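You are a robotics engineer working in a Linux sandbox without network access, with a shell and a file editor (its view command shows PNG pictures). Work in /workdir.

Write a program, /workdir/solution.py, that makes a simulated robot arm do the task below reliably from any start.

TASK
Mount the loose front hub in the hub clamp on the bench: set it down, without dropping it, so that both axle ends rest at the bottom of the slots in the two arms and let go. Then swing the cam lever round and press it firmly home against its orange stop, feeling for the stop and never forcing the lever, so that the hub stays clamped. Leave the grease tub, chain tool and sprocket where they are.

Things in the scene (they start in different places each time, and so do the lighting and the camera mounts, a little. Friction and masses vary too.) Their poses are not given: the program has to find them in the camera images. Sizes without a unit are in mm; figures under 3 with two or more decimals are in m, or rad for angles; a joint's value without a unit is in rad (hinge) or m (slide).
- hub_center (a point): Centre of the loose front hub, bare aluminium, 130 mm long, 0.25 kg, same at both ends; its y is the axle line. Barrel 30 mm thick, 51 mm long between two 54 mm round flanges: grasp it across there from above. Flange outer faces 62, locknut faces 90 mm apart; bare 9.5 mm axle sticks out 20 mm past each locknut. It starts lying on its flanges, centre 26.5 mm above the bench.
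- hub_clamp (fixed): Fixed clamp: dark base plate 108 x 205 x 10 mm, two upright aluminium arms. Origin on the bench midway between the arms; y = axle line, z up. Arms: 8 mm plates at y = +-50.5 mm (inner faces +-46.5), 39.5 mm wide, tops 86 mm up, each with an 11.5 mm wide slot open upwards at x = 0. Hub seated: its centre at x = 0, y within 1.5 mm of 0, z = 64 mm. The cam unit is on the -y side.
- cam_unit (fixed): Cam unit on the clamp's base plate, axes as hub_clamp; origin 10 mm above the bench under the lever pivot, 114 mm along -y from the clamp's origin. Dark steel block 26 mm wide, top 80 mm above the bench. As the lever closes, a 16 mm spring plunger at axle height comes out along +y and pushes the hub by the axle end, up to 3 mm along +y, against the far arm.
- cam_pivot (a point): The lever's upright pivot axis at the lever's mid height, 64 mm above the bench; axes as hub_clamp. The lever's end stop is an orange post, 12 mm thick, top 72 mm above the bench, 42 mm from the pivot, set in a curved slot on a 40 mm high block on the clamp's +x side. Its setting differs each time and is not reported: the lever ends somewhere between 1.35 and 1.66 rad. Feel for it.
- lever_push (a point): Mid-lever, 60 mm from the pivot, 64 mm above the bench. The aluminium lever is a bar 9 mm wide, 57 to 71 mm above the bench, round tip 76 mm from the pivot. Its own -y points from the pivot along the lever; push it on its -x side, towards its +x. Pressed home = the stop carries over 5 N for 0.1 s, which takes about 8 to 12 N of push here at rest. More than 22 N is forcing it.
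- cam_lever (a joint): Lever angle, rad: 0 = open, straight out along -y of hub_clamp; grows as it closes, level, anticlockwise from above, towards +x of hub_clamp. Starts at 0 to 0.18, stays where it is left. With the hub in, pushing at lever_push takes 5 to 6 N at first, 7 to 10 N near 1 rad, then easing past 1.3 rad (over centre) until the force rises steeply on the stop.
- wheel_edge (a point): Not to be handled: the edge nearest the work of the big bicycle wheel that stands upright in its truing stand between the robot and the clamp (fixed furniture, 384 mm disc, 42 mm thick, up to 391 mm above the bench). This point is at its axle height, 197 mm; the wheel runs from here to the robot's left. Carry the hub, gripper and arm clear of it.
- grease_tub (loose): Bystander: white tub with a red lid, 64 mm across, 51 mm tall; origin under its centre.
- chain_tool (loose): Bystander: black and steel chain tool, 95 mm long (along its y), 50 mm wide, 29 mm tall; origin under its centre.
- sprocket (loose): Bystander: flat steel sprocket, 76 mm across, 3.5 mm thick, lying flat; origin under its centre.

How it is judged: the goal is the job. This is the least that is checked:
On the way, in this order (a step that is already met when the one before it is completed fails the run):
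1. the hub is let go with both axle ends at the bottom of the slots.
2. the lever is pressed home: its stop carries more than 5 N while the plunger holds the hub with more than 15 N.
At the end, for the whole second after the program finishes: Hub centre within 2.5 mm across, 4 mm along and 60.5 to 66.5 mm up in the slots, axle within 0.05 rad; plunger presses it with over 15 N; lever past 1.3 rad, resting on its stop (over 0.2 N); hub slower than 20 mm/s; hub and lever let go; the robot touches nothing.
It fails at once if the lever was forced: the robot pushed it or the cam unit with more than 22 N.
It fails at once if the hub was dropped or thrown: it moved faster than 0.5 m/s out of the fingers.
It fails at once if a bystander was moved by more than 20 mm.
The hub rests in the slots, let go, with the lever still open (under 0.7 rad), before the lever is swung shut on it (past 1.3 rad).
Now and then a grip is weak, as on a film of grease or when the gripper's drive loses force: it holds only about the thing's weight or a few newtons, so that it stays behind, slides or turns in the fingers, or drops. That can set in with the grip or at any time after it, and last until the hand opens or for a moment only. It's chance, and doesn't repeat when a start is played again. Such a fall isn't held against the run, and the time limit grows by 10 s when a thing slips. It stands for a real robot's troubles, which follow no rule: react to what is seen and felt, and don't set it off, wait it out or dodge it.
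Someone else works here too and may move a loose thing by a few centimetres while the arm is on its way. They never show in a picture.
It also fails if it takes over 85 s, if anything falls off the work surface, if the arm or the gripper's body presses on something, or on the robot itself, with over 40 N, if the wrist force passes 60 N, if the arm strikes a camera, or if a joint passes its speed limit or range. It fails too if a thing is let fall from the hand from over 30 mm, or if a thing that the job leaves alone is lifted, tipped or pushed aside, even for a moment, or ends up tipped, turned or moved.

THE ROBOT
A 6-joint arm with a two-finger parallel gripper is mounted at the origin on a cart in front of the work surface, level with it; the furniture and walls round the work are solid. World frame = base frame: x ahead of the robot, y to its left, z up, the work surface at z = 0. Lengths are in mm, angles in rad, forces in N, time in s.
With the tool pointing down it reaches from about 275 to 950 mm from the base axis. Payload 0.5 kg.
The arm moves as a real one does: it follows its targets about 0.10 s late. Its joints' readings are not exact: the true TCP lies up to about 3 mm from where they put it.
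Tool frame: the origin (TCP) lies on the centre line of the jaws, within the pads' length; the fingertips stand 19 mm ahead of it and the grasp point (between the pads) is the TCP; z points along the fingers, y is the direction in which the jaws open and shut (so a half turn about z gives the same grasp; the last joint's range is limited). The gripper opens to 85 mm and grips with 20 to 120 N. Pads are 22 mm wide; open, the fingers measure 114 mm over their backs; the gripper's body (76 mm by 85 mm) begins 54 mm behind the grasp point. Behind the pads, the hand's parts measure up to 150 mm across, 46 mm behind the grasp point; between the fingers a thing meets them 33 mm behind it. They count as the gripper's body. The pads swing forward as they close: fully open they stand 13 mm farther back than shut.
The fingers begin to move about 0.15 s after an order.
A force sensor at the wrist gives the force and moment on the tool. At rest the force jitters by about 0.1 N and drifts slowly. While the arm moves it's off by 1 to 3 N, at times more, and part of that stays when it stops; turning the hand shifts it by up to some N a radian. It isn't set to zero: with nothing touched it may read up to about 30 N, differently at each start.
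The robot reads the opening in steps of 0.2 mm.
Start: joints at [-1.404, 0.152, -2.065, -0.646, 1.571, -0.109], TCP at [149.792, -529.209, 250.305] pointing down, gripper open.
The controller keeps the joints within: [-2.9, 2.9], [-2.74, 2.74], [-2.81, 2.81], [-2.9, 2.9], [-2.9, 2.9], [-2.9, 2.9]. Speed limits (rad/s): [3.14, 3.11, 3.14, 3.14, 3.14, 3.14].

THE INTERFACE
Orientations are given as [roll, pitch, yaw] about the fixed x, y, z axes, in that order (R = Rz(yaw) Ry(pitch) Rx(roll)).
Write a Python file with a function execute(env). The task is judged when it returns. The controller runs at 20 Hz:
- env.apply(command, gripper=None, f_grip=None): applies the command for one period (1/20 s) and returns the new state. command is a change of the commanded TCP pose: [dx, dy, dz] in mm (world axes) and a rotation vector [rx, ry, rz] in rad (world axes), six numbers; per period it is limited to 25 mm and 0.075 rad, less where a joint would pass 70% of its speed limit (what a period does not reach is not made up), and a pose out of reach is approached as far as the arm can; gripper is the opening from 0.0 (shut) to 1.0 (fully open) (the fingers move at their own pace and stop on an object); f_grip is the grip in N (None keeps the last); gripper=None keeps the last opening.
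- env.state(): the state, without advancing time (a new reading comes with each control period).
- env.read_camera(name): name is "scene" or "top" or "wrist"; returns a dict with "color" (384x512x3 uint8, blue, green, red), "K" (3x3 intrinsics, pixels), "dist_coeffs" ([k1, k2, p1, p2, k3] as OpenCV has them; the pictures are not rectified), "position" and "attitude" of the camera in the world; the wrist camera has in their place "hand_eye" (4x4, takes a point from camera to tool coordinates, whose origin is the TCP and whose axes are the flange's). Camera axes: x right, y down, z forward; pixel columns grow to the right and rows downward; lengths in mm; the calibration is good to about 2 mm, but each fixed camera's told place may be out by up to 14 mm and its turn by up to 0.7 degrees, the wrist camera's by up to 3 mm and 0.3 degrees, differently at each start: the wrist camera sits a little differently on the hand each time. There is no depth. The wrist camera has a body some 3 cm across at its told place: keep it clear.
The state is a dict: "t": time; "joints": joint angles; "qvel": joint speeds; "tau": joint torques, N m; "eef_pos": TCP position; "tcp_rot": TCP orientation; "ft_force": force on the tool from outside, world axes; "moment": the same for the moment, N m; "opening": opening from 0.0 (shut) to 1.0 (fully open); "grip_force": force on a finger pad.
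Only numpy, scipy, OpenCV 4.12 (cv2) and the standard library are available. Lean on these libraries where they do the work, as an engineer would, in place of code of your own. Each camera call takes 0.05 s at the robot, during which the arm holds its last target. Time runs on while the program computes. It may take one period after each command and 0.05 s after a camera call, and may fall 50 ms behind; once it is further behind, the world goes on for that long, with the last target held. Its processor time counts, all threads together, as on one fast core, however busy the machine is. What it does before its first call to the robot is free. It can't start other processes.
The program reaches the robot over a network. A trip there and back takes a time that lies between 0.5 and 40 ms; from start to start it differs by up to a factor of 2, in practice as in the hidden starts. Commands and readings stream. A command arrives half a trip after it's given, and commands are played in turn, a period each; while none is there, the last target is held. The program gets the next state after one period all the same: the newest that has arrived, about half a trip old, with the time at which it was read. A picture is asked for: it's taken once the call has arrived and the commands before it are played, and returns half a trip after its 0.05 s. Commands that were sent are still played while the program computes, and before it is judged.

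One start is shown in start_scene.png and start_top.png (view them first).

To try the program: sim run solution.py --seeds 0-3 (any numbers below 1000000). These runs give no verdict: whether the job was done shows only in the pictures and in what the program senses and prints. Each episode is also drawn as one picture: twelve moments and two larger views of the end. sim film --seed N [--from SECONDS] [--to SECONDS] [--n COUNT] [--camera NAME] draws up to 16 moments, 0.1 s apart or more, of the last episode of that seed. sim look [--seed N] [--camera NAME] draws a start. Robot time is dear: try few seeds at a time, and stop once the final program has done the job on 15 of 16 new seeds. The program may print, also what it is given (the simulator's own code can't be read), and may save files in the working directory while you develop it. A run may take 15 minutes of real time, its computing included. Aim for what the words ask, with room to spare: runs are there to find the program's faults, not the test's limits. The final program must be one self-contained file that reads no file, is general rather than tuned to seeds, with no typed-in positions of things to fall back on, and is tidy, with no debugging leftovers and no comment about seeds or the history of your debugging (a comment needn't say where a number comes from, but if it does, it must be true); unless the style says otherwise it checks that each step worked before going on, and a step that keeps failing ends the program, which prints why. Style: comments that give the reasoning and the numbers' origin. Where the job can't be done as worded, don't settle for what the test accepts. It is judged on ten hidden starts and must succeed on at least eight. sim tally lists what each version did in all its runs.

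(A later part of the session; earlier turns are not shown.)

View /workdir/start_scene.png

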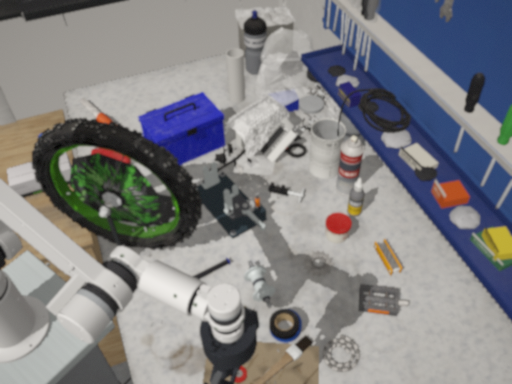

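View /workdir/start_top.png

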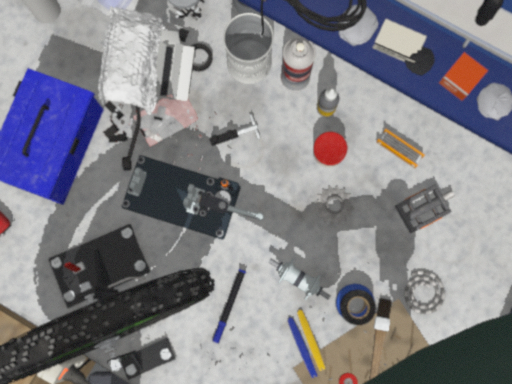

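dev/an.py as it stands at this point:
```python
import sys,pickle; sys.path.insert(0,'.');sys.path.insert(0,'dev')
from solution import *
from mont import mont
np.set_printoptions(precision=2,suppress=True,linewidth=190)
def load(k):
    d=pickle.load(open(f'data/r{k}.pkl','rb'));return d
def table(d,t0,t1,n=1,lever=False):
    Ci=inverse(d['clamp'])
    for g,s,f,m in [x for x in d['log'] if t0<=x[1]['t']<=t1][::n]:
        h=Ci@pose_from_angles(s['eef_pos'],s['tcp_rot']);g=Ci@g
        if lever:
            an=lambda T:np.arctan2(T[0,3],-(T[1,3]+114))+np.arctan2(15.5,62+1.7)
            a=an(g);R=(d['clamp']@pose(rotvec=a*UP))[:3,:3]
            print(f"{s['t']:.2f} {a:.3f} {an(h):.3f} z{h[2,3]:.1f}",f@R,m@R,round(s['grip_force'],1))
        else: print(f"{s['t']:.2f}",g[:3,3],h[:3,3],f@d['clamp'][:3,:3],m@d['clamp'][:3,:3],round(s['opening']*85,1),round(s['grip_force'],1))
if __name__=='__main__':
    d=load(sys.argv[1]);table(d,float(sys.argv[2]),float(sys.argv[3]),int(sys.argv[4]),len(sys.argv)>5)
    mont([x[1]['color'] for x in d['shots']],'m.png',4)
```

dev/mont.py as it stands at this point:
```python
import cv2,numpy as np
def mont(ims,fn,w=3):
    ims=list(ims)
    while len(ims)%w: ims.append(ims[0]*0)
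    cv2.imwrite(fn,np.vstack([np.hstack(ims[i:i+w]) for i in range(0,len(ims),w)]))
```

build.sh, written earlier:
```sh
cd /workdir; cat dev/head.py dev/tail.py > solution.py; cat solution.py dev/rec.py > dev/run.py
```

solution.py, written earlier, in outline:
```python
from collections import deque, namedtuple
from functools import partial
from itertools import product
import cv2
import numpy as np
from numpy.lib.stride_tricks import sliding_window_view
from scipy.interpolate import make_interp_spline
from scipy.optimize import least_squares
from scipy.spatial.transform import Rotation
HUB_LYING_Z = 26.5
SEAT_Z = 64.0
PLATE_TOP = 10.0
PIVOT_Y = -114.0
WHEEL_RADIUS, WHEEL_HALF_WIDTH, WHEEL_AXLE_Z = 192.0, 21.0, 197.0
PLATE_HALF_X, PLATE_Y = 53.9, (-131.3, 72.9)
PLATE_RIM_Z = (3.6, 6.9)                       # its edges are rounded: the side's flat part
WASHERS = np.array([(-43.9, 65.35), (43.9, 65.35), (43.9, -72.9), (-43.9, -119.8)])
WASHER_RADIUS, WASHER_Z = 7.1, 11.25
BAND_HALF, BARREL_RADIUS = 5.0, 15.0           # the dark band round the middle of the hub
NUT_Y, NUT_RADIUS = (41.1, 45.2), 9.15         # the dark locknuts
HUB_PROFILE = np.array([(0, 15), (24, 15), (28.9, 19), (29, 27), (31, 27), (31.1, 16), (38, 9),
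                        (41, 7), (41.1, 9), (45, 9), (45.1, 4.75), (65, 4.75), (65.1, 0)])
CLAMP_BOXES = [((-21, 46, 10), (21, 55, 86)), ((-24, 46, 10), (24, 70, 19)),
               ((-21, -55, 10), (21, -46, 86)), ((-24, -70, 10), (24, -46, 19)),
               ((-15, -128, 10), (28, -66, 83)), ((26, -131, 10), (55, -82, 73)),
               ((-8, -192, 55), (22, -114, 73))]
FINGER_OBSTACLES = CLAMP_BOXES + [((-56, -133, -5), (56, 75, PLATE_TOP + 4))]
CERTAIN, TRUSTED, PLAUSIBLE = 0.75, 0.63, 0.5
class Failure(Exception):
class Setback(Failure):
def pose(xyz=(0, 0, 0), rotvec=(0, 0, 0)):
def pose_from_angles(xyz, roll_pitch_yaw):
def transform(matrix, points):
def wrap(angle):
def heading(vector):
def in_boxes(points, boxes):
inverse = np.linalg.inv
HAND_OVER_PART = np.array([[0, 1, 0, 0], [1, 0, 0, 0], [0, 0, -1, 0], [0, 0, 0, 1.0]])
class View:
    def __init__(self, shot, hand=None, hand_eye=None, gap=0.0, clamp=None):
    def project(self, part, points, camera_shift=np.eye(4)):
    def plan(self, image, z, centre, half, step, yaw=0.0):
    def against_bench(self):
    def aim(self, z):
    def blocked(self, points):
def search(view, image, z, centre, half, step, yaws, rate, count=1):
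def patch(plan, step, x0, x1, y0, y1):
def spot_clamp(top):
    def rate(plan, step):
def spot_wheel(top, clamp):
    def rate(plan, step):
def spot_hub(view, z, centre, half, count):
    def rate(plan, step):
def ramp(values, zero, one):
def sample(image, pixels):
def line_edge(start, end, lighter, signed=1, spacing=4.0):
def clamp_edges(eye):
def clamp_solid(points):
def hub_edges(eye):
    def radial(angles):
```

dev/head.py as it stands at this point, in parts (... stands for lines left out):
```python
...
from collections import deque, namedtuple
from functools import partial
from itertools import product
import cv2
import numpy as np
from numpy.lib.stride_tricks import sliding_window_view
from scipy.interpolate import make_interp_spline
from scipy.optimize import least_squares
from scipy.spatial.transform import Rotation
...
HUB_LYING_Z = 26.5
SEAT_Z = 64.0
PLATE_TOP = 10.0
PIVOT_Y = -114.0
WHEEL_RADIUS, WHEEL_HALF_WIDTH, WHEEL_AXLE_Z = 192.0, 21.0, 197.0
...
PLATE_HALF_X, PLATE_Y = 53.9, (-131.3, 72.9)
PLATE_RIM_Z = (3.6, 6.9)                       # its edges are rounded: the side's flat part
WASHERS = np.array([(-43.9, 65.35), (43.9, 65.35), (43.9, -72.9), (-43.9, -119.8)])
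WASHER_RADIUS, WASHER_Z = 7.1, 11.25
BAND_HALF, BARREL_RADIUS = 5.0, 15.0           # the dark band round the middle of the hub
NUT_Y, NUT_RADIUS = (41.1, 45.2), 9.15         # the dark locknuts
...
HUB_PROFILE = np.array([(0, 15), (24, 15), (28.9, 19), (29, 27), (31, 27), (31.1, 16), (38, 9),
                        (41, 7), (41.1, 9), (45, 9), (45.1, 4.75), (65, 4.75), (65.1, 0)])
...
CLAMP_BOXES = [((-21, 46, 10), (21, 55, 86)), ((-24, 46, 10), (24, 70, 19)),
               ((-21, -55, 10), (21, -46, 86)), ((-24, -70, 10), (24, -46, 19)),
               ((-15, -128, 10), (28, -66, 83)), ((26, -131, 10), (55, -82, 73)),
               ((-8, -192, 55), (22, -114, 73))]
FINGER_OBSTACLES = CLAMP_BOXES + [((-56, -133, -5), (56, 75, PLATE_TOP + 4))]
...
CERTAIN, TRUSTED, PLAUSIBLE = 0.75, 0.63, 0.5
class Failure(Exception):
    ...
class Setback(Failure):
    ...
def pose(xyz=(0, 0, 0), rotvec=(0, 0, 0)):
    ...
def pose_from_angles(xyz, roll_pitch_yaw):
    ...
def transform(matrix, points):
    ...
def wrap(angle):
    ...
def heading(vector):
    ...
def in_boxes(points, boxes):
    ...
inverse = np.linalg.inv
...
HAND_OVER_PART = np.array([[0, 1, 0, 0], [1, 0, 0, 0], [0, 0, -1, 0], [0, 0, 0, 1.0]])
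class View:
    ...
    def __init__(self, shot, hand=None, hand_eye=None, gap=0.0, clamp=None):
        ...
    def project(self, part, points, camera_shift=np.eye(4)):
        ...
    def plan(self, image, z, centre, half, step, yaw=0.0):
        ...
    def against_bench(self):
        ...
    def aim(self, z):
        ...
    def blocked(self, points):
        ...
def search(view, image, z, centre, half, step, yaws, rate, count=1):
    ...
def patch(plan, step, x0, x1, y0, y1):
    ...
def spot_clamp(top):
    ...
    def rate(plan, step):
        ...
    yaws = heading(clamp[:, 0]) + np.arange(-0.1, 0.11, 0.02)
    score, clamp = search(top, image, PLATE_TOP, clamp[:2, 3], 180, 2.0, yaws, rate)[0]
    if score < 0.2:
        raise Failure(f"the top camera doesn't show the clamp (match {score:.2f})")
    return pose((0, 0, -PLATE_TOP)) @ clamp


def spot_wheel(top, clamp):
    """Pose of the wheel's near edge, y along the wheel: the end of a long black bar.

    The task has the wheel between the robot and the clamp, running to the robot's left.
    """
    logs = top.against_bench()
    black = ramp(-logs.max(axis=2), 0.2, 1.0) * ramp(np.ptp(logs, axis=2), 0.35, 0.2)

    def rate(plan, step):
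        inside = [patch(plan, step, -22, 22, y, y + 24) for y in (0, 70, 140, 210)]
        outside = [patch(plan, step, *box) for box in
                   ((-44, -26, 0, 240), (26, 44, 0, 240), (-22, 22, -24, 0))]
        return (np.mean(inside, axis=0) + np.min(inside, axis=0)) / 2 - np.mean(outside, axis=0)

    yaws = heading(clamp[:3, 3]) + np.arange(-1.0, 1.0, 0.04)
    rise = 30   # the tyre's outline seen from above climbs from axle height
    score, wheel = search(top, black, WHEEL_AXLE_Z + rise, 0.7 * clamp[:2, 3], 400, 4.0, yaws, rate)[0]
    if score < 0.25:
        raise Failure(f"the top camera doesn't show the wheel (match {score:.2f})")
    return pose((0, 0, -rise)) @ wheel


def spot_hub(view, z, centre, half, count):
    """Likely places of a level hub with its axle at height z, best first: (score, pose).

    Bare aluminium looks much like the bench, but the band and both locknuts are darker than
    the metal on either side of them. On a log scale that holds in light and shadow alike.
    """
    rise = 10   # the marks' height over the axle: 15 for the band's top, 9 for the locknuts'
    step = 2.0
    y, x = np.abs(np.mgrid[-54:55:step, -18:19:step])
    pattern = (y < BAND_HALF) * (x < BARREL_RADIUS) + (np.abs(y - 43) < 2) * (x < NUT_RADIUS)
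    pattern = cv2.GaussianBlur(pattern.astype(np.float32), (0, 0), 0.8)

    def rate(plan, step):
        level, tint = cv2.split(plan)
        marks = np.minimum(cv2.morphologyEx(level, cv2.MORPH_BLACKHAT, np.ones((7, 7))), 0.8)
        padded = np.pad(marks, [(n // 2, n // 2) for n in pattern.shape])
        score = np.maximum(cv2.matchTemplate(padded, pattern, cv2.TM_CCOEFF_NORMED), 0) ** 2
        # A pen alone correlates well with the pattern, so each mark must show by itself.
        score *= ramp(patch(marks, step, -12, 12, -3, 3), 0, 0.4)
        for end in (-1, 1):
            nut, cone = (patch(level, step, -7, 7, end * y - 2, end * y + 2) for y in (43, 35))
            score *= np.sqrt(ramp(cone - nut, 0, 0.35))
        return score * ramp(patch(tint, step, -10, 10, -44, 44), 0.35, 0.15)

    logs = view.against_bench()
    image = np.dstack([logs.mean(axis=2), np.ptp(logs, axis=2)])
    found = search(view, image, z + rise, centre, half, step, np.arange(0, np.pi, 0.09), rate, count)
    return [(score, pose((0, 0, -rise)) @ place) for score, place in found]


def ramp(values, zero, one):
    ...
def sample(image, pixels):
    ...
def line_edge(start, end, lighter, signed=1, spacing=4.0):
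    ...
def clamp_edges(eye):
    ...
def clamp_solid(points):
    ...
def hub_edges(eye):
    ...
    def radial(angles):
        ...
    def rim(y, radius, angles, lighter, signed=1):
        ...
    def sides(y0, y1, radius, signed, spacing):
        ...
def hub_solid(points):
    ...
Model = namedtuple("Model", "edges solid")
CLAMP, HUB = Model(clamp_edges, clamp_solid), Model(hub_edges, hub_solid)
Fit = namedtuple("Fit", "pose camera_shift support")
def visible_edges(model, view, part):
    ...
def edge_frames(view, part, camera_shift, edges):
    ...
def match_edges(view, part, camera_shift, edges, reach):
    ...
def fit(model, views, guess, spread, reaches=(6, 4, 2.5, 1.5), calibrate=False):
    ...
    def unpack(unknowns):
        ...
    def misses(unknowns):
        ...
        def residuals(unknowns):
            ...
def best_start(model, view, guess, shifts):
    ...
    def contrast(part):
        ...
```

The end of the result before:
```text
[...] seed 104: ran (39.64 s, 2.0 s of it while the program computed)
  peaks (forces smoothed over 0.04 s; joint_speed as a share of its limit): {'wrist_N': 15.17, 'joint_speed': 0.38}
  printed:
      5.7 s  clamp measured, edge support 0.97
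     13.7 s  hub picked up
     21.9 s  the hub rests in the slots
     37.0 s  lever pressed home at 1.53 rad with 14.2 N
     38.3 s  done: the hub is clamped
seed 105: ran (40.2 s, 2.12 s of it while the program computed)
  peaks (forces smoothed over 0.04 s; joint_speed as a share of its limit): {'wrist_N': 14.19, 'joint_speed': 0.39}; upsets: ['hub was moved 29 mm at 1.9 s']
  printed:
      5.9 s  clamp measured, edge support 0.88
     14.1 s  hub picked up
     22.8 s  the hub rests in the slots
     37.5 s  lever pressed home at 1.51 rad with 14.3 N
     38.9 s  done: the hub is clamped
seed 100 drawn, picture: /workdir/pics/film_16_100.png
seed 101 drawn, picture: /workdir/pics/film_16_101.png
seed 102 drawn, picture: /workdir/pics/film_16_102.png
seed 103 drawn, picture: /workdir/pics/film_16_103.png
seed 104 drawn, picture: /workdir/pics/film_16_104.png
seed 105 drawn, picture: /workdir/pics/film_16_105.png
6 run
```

```bash
cd /workdir; cat > dev/p2.py <<'E'
import pickle
def execute(env):
    pickle.dump({n:env.read_camera(n) for n in('top','scene')},open('data/top100.pkl','wb'))
E
sim run dev/p2.py --seeds 100 >/dev/null; mkdir -p data/looks; time (for s in 100 $(seq 200 270); do f=$(sim look --seed $s --camera top | awk '{print $2}'); mv $f data/looks/$s.png; done)
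cat > dev/t7.py <<'E'
from an import *
import glob,solution as S
d0=pickle.load(open('data/start0.pkl','rb'))['top']
tops=[('r100',View(pickle.load(open('data/top100.pkl','rb'))['top']))]
for k in glob.glob('data/r*.pkl'): tops.append((k,View(pickle.load(open(k,'rb'))['shots'][0][1])))
for a in sorted(glob.glob('data/looks/*.png'))+[f'pics/look_{i}.png' for i in [1,2,3,6,7,8,9,10,11]]+['start_top.png']:
    d0['color']=cv2.imread(a);tops.append((a,View(d0)))
_s=S.search;sc=[]
def se(*a,**k):
    r=_s(*a,**k);sc.append(r[0][0]);return r
S.search=se
F=lambda T:"None" if T is None else f"({T[0,3]:.0f},{T[1,3]:.0f},{heading(T[:,0]):.2f})"
def one(i):
    n,v=tops[i];sc.clear();c=w=h=None
    try: c=spot_clamp(v);w=spot_wheel(v,c);h=find_hub(v,c[:2,3],480)
    except Failure as e: print(e)
    bad=w is None or h is None or np.hypot(c[0,3]-580,c[1,3]+110)>75 or abs(heading(c[:,0])+.35)>.3 or np.hypot(w[0,3]-413,w[1,3]+203)>45 or abs(heading(w[:,0])-.42)>.14 or np.hypot(h[0,3]-420,h[1,3]+345)>75
    return n,F(c),F(w),F(h),np.array(sc[1:3]),bad
if __name__=='__main__':
    from multiprocessing import Pool
    R=Pool(4).map(one,range(len(tops)))
    for r in R:
        if r[-1] or r[4][0]<.4 or r[4][1]<.45: print(*r)
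    print(len(R),'bad',sum(r[-1] for r in R),np.percentile([r[4] for r in R if len(r[4])==2],[0,10,50],axis=0))
    b=[tops[i][1].color for i,r in enumerate(R) if r[-1]][:8]
    if b: mont(b,'m.png',4)
E
python3 dev/t7.py
```

View /workdir/m.png

```text
r100 (570,-144,-0.48) (367,-657,0.71) (414,-388,2.48) [0.41 0.71] True
data/looks/100.png (587,-88,-0.48) (392,-616,0.73) (431,-331,2.47) [0.41 0.66] True
data/looks/203.png (593,-112,-0.42) (395,-635,0.73) (410,-349,2.77) [0.59 0.41] True
data/looks/212.png (601,-145,-0.26) (395,-586,0.56) (448,-338,2.43) [0.41 0.58] True
data/looks/219.png (579,-116,-0.44) (422,-191,0.40) (422,-327,2.68) [0.36 0.67] False
data/looks/222.png (567,-94,-0.22) (382,-559,0.59) (409,-350,1.95) [0.36 0.6 ] True
data/looks/224.png (563,-143,-0.46) (396,-576,0.59) (395,-340,2.42) [0.46 0.61] True
data/looks/245.png (573,-121,-0.44) (386,-586,0.63) (410,-360,2.08) [0.41 0.68] True
data/looks/248.png (565,-91,-0.26) (372,-546,0.56) (393,-328,1.88) [0.46 0.6 ] True
data/looks/249.png (605,-86,-0.46) (426,-199,0.34) (434,-340,2.43) [0.39 0.52] False
data/looks/253.png (588,-110,-0.30) (369,-563,0.53) (444,-356,2.64) [0.52 0.68] True
data/looks/261.png (572,-110,-0.44) (413,-196,0.37) (427,-333,2.87) [0.37 0.6 ] False
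data/looks/262.png (575,-92,-0.24) (381,-564,0.60) (402,-314,2.58) [0.47 0.62] True
data/looks/266.png (583,-113,-0.40) (394,-628,0.73) (440,-359,2.44) [0.48 0.68] True
data/looks/267.png (566,-125,-0.50) (405,-203,0.46) None [0.6  0.55] True
90 bad 12 [[0.36 0.41]
 [0.41 0.54]
 [0.55 0.62]]

real	3m50.478s
user	0m2.486s
sys	0m0.811s
```

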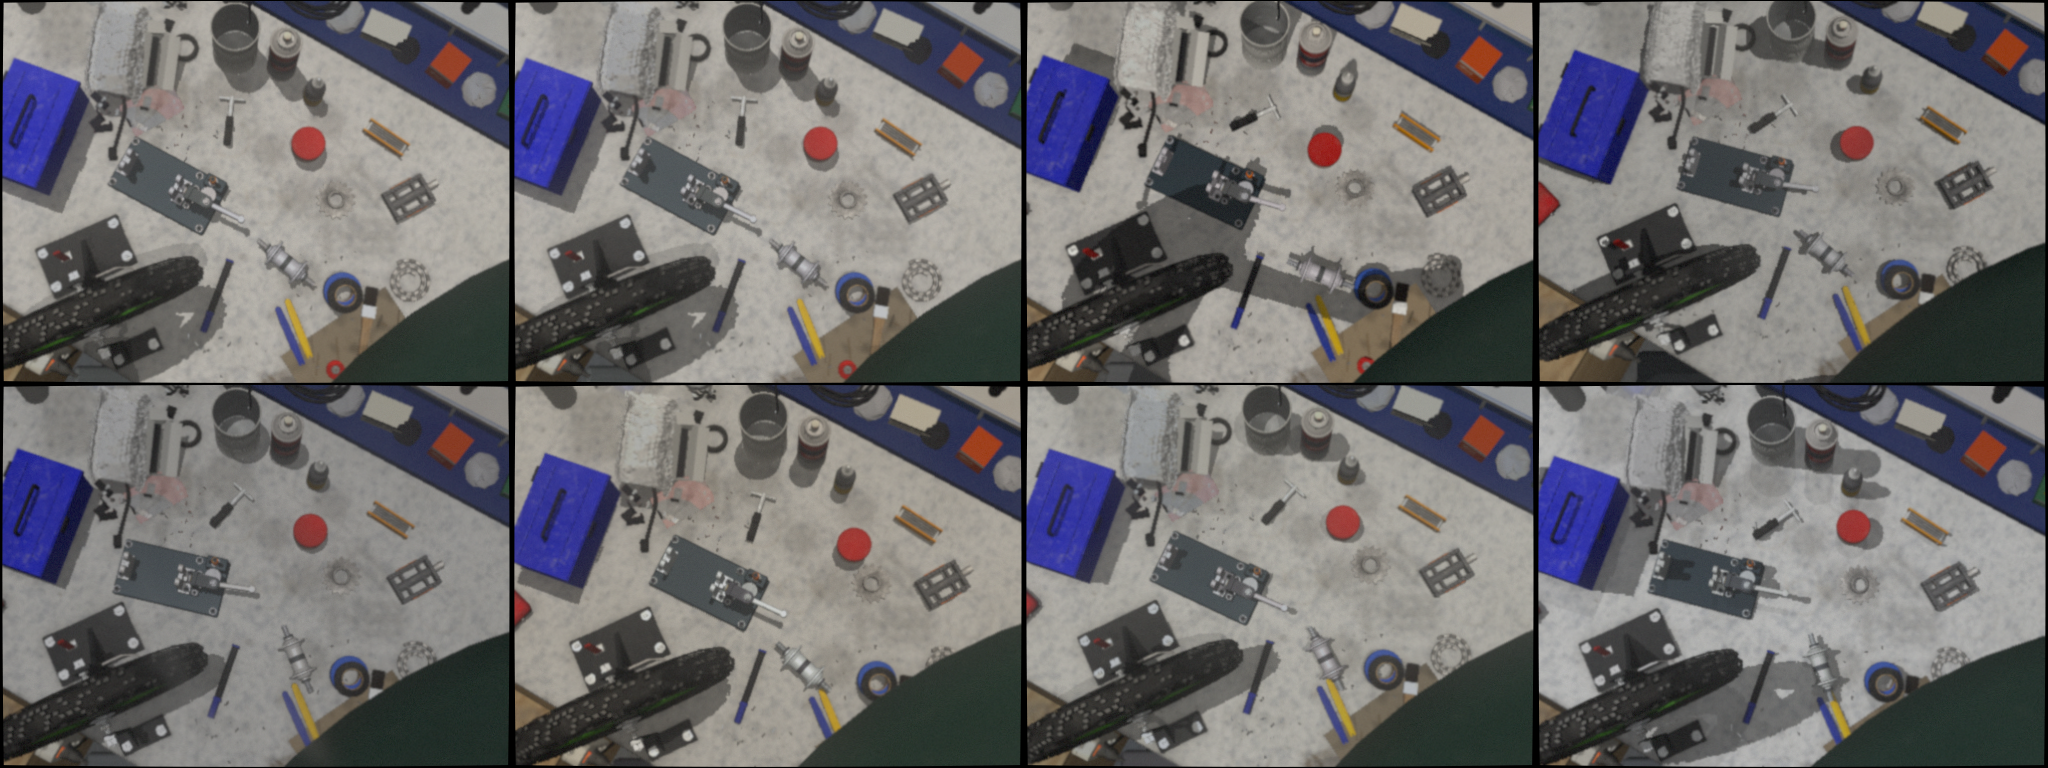

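```bash
cd /workdir; python3 - <<'E'
s=open('dev/head.py').read()
s=s.replace('''        return (np.mean(inside, axis=0) + np.min(inside, axis=0)) / 2 - np.mean(outside, axis=0)
''','''        # The worst patches count most: the border of a large dark thing is black on one side.
        return (np.mean(inside, axis=0) + np.min(inside, axis=0)
                - np.mean(outside, axis=0) - np.max(outside, axis=0)) / 2
''').replace("0.7 * clamp[:2, 3], 400, 4.0, yaws, rate)[0]\n    if score < 0.25","0.7 * clamp[:2, 3], 320, 4.0, yaws, rate)[0]\n    if score < 0.1")
open('dev/head.py','w').write(s)
E
sh dev/build.sh; sed -i 's/r\[4\]\[0\]<.4 or r\[4\]\[1\]<.45/r[4][1]<.35/' dev/t7.py; python3 dev/t7.py; cat > dev/t8.py <<'E'
from t7 import *
W=[]
for n,v in tops:
    c=pose((580,-110,0));sc.clear();w=spot_wheel(v,c);W.append([*w[:2,3],heading(w[:,0]),sc[0]])
print(np.percentile(W,[0,5,50,95,100],axis=0))
v=dict(tops)['data/looks/267.png'];nud=shifts(span(4,2),span(2,2),yaws=span(.16,.08))
print([(round(s,2),F(T),round(float(fit(HUB,[v],best_start(HUB,v,T,nud),(4,4,3,.03,1e-4,.1),(2,1.5)).support),2)) for s,T in spot_hub(v,26.5,(566,-125),480,16)])
cv2.imwrite('m.png',cv2.resize(v.color,None,fx=2,fy=2))
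E
python3 dev/t8.py
```

View /workdir/m.png

```text
data/looks/203.png (593,-112,-0.42) (355,-389,-0.27) (410,-349,2.77) [0.59 0.35] True
data/looks/212.png (601,-145,-0.26) (384,-544,0.68) (448,-338,2.43) [0.41 0.74] True
data/looks/224.png (563,-143,-0.46) (382,-533,0.71) (395,-340,2.42) [0.46 0.45] True
data/looks/248.png (565,-91,-0.26) (381,-502,0.72) (393,-328,1.88) [0.46 0.45] True
data/looks/249.png (605,-86,-0.46) (408,-446,0.82) (434,-340,2.43) [0.39 0.5 ] True
data/looks/253.png (588,-110,-0.30) (380,-520,0.69) (444,-356,2.64) [0.52 0.43] True
data/looks/267.png (566,-125,-0.50) (399,-204,0.30) None [0.6  0.42] True
90 bad 7 [[0.36 0.35]
 [0.41 0.42]
 [0.55 0.52]]
[[ 348.5  -528.92   -0.31    0.35]
 [ 386.71 -454.28    0.33    0.41]
 [ 409.69 -203.01    0.37    0.51]
 [ 430.67 -183.99    0.58    0.67]
 [ 437.75 -179.49    0.73    0.69]]
[(0.37, '(378,-364,2.88)', 0.56), (0.29, '(639,-45,2.70)', 0.35), (0.26, '(872,-138,0.90)', 0.27), (0.23, '(383,-240,2.70)', 0.29), (0.21, '(669,-29,1.80)', 0.32), (0.18, '(893,-515,3.06)', 0.28), (0.17, '(336,-476,2.07)', 0.33), (0.16, '(292,-59,0.18)', 0.27), (0.16, '(292,11,2.34)', 0.33), (0.15, '(836,-189,0.81)', 0.24), (0.14, '(273,-20,0.45)', 0.35), (0.14, '(804,-169,1.62)', 0.33), (0.13, '(724,-11,0.72)', 0.17), (0.13, '(339,-445,1.26)', 0.19), (0.13, '(694,-57,0.18)', 0.26), (0.13, '(355,-229,2.70)', 0.22)]
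```

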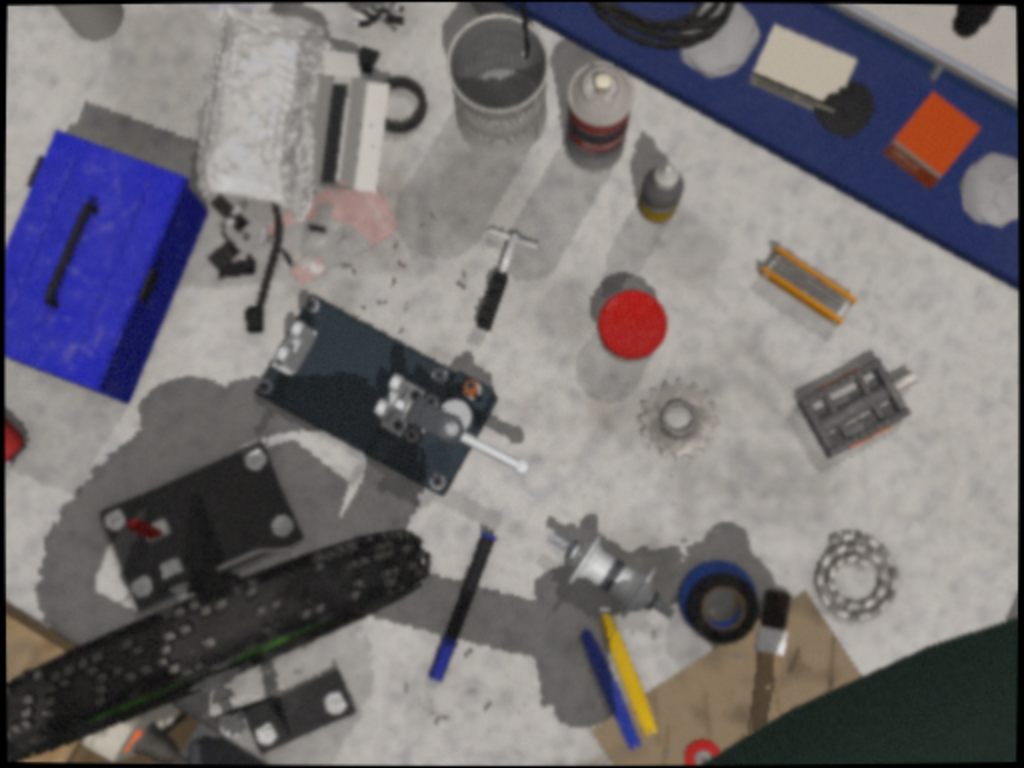

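```bash
cd /workdir; python3 - <<'E'
s=open('dev/head.py').read()
a=s.index("def spot_wheel");b=s.index("def spot_hub")
s=s[:a]+'''def spot_wheel(top, clamp):
    """Pose of the wheel's near edge, y along the wheel: the end of a long black bar."""
    # From -0.5 (bench) to 0.5 (black), so that what is out of the picture counts as neither.
    black = ramp(-top.against_bench().max(axis=2), 0.3, 1.1) - 0.5

    def rate(plan, step):
        inside = [patch(plan, step, -22, 22, y, y + 24) for y in (0, 70, 140, 210)]
        outside = [patch(plan, step, *box) for box in
                   ((-44, -26, 0, 240), (26, 44, 0, 240), (-22, 22, -24, 0))]
        return (np.mean(inside, axis=0) + np.min(inside, axis=0)) / 2 - np.mean(outside, axis=0)

    yaws = heading(clamp[:3, 3]) + np.arange(-1.0, 1.0, 0.04)
    rise = 30   # the tyre's outline seen from above climbs from axle height
    for score, wheel in search(top, black, WHEEL_AXLE_Z + rise, 0.7 * clamp[:2, 3], 400, 4.0, yaws, rate, 10):
        # The task has it between the robot and the clamp, running to the robot's left.
        base, work = transform(inverse(wheel), [(0, 0, 0), clamp[:3, 3]])
        crossing = np.interp(0, (base[0], work[0]), (base[1], work[1]))
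        if score > 0.25 and base[0] < 0 < work[0] and 0 < crossing < 2 * WHEEL_RADIUS:
            return pose((0, 0, -rise)) @ wheel
    raise Failure("the top camera doesn't show the wheel")


'''+s[b:]
open('dev/head.py','w').write(s)
E
sh dev/build.sh; python3 dev/t7.py; python3 dev/t8.py | head -5; python3 - <<'E'
import sys;sys.path.insert(0,'dev')
from t7 import *
# clamp: margin of the winner over the best rival, and its end-for-end twin
import solution as S
M=[]
def se2(view,image,z,c,half,step,yaws,rate,count=1):
    if step==4.0 and z==10:
        r=_s(view,image,z,c,half,step,yaws,rate,6);y=heading(r[0][1][:,0])
        flip=_s(view,image,z,r[0][1][:2,3],260,step,y+np.pi+np.array([-.1,0,.1]),rate,1)
        far=[s for s,T in r if np.linalg.norm(T[:2,3]-r[0][1][:2,3])>120]
        M.append((r[0][0],flip[0][0],max(far+[0])))
        return r[:1]
    return _s(view,image,z,c,half,step,yaws,rate,count)
S.search=se2
for n,v in tops: spot_clamp(v)
M=np.array(M);print(np.percentile(np.c_[M[:,0],M[:,1:]/M[:,:1]],[0,50,95,100],axis=0))
E
```

```text
data/looks/242.png (573,-112,-0.42) (437,-217,0.57) (434,-367,2.60) [0.47 0.55] True
data/looks/267.png (566,-125,-0.50) (401,-204,0.42) None [0.6 0.6] True
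90 bad 2 [[0.36 0.49]
 [0.41 0.54]
 [0.55 0.63]]
[[ 390.67 -235.73    0.37    0.49]
 [ 394.54 -219.17    0.37    0.53]
 [ 413.61 -202.26    0.41    0.62]
 [ 434.6  -185.53    0.49    0.72]
 [ 436.94 -180.73    0.53    0.75]]
Traceback (most recent call last):
  File "<stdin>", line 15, in <module>
  File "/workdir/solution.py", line 205, in spot_clamp
    _, clamp = search(top, image, PLATE_TOP, top.aim(0), 560, 4.0, np.arange(0, 2 * np.pi, 0.1), rate)[0]
               ~~~~~~^^^^^^^^^^^^^^^^^^^^^^^^^^^^^^^^^^^^^^^^^^^^^^^^^^^^^^^^^^^^^^^^^^^^^^^^^^^^^^^^^
  File "<stdin>", line 8, in se2
NameError: name '_s' is not defined
```

```bash
cd /workdir; python3 - <<'E'
import sys;sys.path.insert(0,'dev')
from t7 import *
import t7,solution as S
_s=t7._s
M=[]
def se2(view,image,z,c,half,step,yaws,rate,count=1):
    if step==4.0 and z==10:
        r=_s(view,image,z,c,half,step,yaws,rate,6);y=heading(r[0][1][:,0])
        flip=_s(view,image,z,r[0][1][:2,3],260,step,y+np.pi+np.array([-.1,0,.1]),rate,1)
        far=[s for s,T in r if np.linalg.norm(T[:2,3]-r[0][1][:2,3])>120]
        M.append((r[0][0],flip[0][0],max(far+[0])))
        return r[:1]
    return _s(view,image,z,c,half,step,yaws,rate,count)
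S.search=se2
for n,v in tops: spot_clamp(v)
M=np.array(M);print(np.percentile(np.c_[M[:,0],M[:,1:]/M[:,:1]],[0,50,95,100],axis=0))
E
sim run solution.py --seeds 300-307
```

```text
[[0.33 0.38 0.  ]
 [0.53 0.41 0.  ]
 [0.6  0.42 0.19]
 [0.66 0.53 0.4 ]]
seed 300: ran (38.7 s, 2.1 s of it while the program computed)
  peaks (forces smoothed over 0.04 s; joint_speed as a share of its limit): {'wrist_N': 14.34, 'joint_speed': 0.38}; upsets: ['hub was moved 15 mm at 1.8 s']
  printed:
      5.8 s  clamp measured, edge support 0.97
     13.0 s  hub picked up
     21.1 s  the hub rests in the slots
     36.0 s  lever pressed home at 1.50 rad with 14.3 N
     37.4 s  done: the hub is clamped
seed 301: ran (38.23 s, 1.99 s of it while the program computed)
  peaks (forces smoothed over 0.04 s; joint_speed as a share of its limit): {'wrist_N': 14.55, 'joint_speed': 0.39}; upsets: ['hub was moved 23 mm at 1.7 s']
  printed:
      5.7 s  clamp measured, edge support 0.96
     14.3 s  hub picked up
     22.8 s  the hub rests in the slots
     35.5 s  lever pressed home at 1.34 rad with 14.2 N
     36.9 s  done: the hub is clamped
seed 302: ran (59.95 s, 6.34 s of it while the program computed)
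  peaks (forces smoothed over 0.04 s; joint_speed as a share of its limit): {'wrist_N': 14.97, 'joint_speed': 0.38}; upsets: ['hub was moved 35 mm at 1.6 s']
  printed:
      5.8 s  clamp measured, edge support 0.97
     22.1 s  the grip is weak; starting over
     32.3 s  hub picked up
     41.5 s  the hub rests in the slots
     57.3 s  lever pressed home at 1.61 rad with 14.0 N
     58.6 s  done: the hub is clamped
seed 303: ran (37.07 s, 1.89 s of it while the program computed)
  peaks (forces smoothed over 0.04 s; joint_speed as a share of its limit): {'wrist_N': 14.18, 'joint_speed': 0.39}
  printed:
      5.6 s  clamp measured, edge support 0.95
     12.7 s  hub picked up
     20.7 s  the hub rests in the slots
     34.4 s  lever pressed home at 1.41 rad with 13.9 N
     35.8 s  done: the hub is clamped
seed 304: ran (38.55 s, 2.0 s of it while the program computed)
  peaks (forces smoothed over 0.04 s; joint_speed as a share of its limit): {'wrist_N': 14.07, 'joint_speed': 0.39}
  printed:
      5.8 s  clamp measured, edge support 0.94
     13.1 s  hub picked up
     21.2 s  the hub rests in the slots
     35.9 s  lever pressed home at 1.44 rad with 14.3 N
     37.2 s  done: the hub is clamped
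seed 305: ran (38.1 s, 2.07 s of it while the program computed)
  peaks (forces smoothed over 0.04 s; joint_speed as a share of its limit): {'wrist_N': 14.12, 'joint_speed': 0.39}; upsets: ['hub was moved 32 mm at 1.5 s']
  printed:
      5.9 s  clamp measured, edge support 0.94
     13.1 s  hub picked up
     22.1 s  the hub rests in the slots
     35.4 s  lever pressed home at 1.37 rad with 14.4 N
     36.8 s  done: the hub is clamped
seed 306: ran (37.43 s, 2.19 s of it while the program computed)
  peaks (forces smoothed over 0.04 s; joint_speed as a share of its limit): {'wrist_N': 15.53, 'joint_speed': 0.39}; upsets: ['hub was moved 31 mm at 1.5 s']
  printed:
      5.7 s  clamp measured, edge support 0.97
     13.7 s  hub picked up
     21.9 s  the hub rests in the slots
     34.7 s  lever pressed home at 1.35 rad with 13.8 N
     36.1 s  done: the hub is clamped
seed 307: ran (39.78 s, 2.12 s of it while the program computed)
  peaks (forces smoothed over 0.04 s; joint_speed as a share of its limit): {'wrist_N': 14.45, 'joint_speed': 0.39}
  printed:
      5.8 s  clamp measured, edge support 0.96
     14.9 s  hub picked up
     23.7 s  the hub rests in the slots
     37.1 s  lever pressed home at 1.40 rad with 14.0 N
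     38.5 s  done: the hub is clamped
seed 300 drawn, picture: /workdir/pics/film_25_300.png
seed 301 drawn, picture: /workdir/pics/film_25_301.png
seed 302 drawn, picture: /workdir/pics/film_25_302.png
seed 303 drawn, picture: /workdir/pics/film_25_303.png
seed 304 drawn, picture: /workdir/pics/film_25_304.png
seed 305 drawn, picture: /workdir/pics/film_25_305.png
seed 306 drawn, picture: /workdir/pics/film_25_306.png
seed 307 drawn, picture: /workdir/pics/film_25_307.png
8 run
```

```bash
cd /workdir; cat > dev/ends.py <<'E'
import sys,glob; sys.path.insert(0,'dev')
from mont import *
ims=[]
for f in sys.argv[1:]:
    im=cv2.imread(f)[675:,600:];c=cv2.resize(im[120:340,130:390],None,fx=2,fy=2,interpolation=cv2.INTER_CUBIC)
    cv2.putText(c,f[-7:-4],(5,25),0,.9,(0,255,255),2);ims.append(c)
mont(ims,'m.png',4)
E
python3 dev/ends.py pics/film_25_30?.png; sim film --seed 302 --from 6 --to 24 --n 16 --camera wrist;  sim film --seed 301 --from 34 --to 37 --n 6 --camera wrist
```

View /workdir/m.png

```text
picture: /workdir/pics/part_3_302.png
picture: /workdir/pics/part_4_301.png
```

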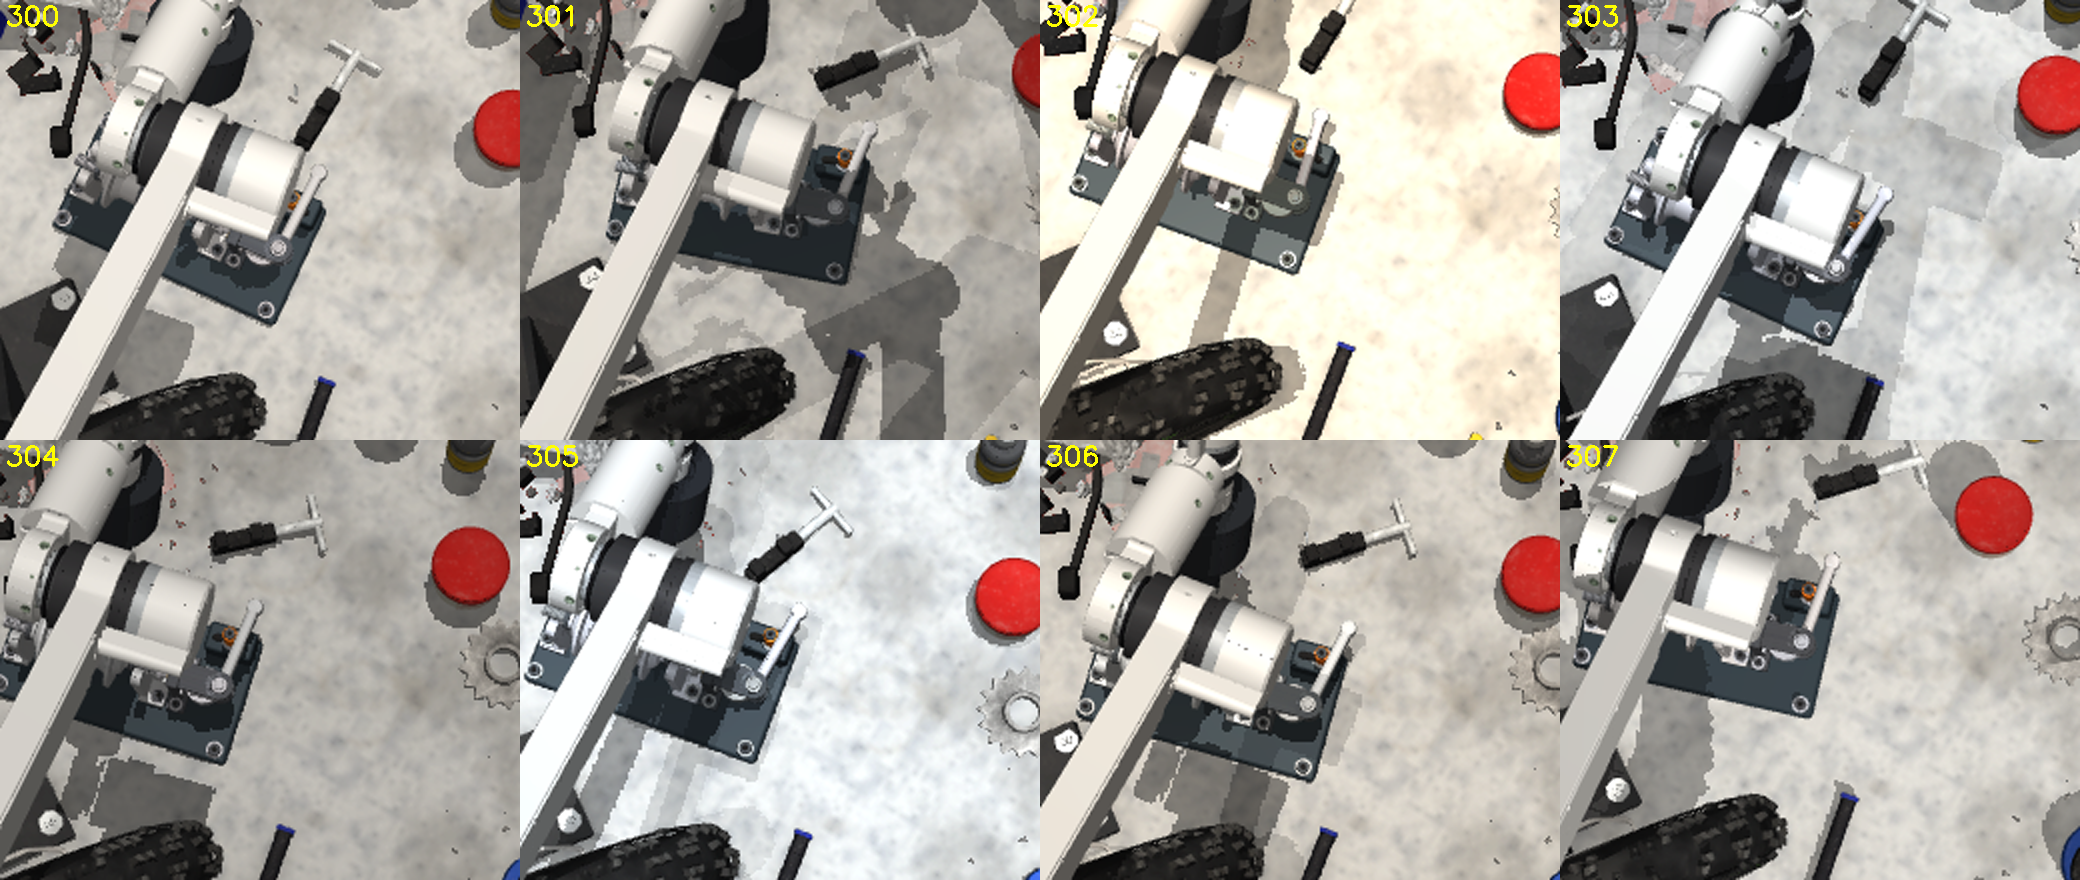

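View /workdir/pics/part_3_302.png

View /workdir/pics/part_4_301.png

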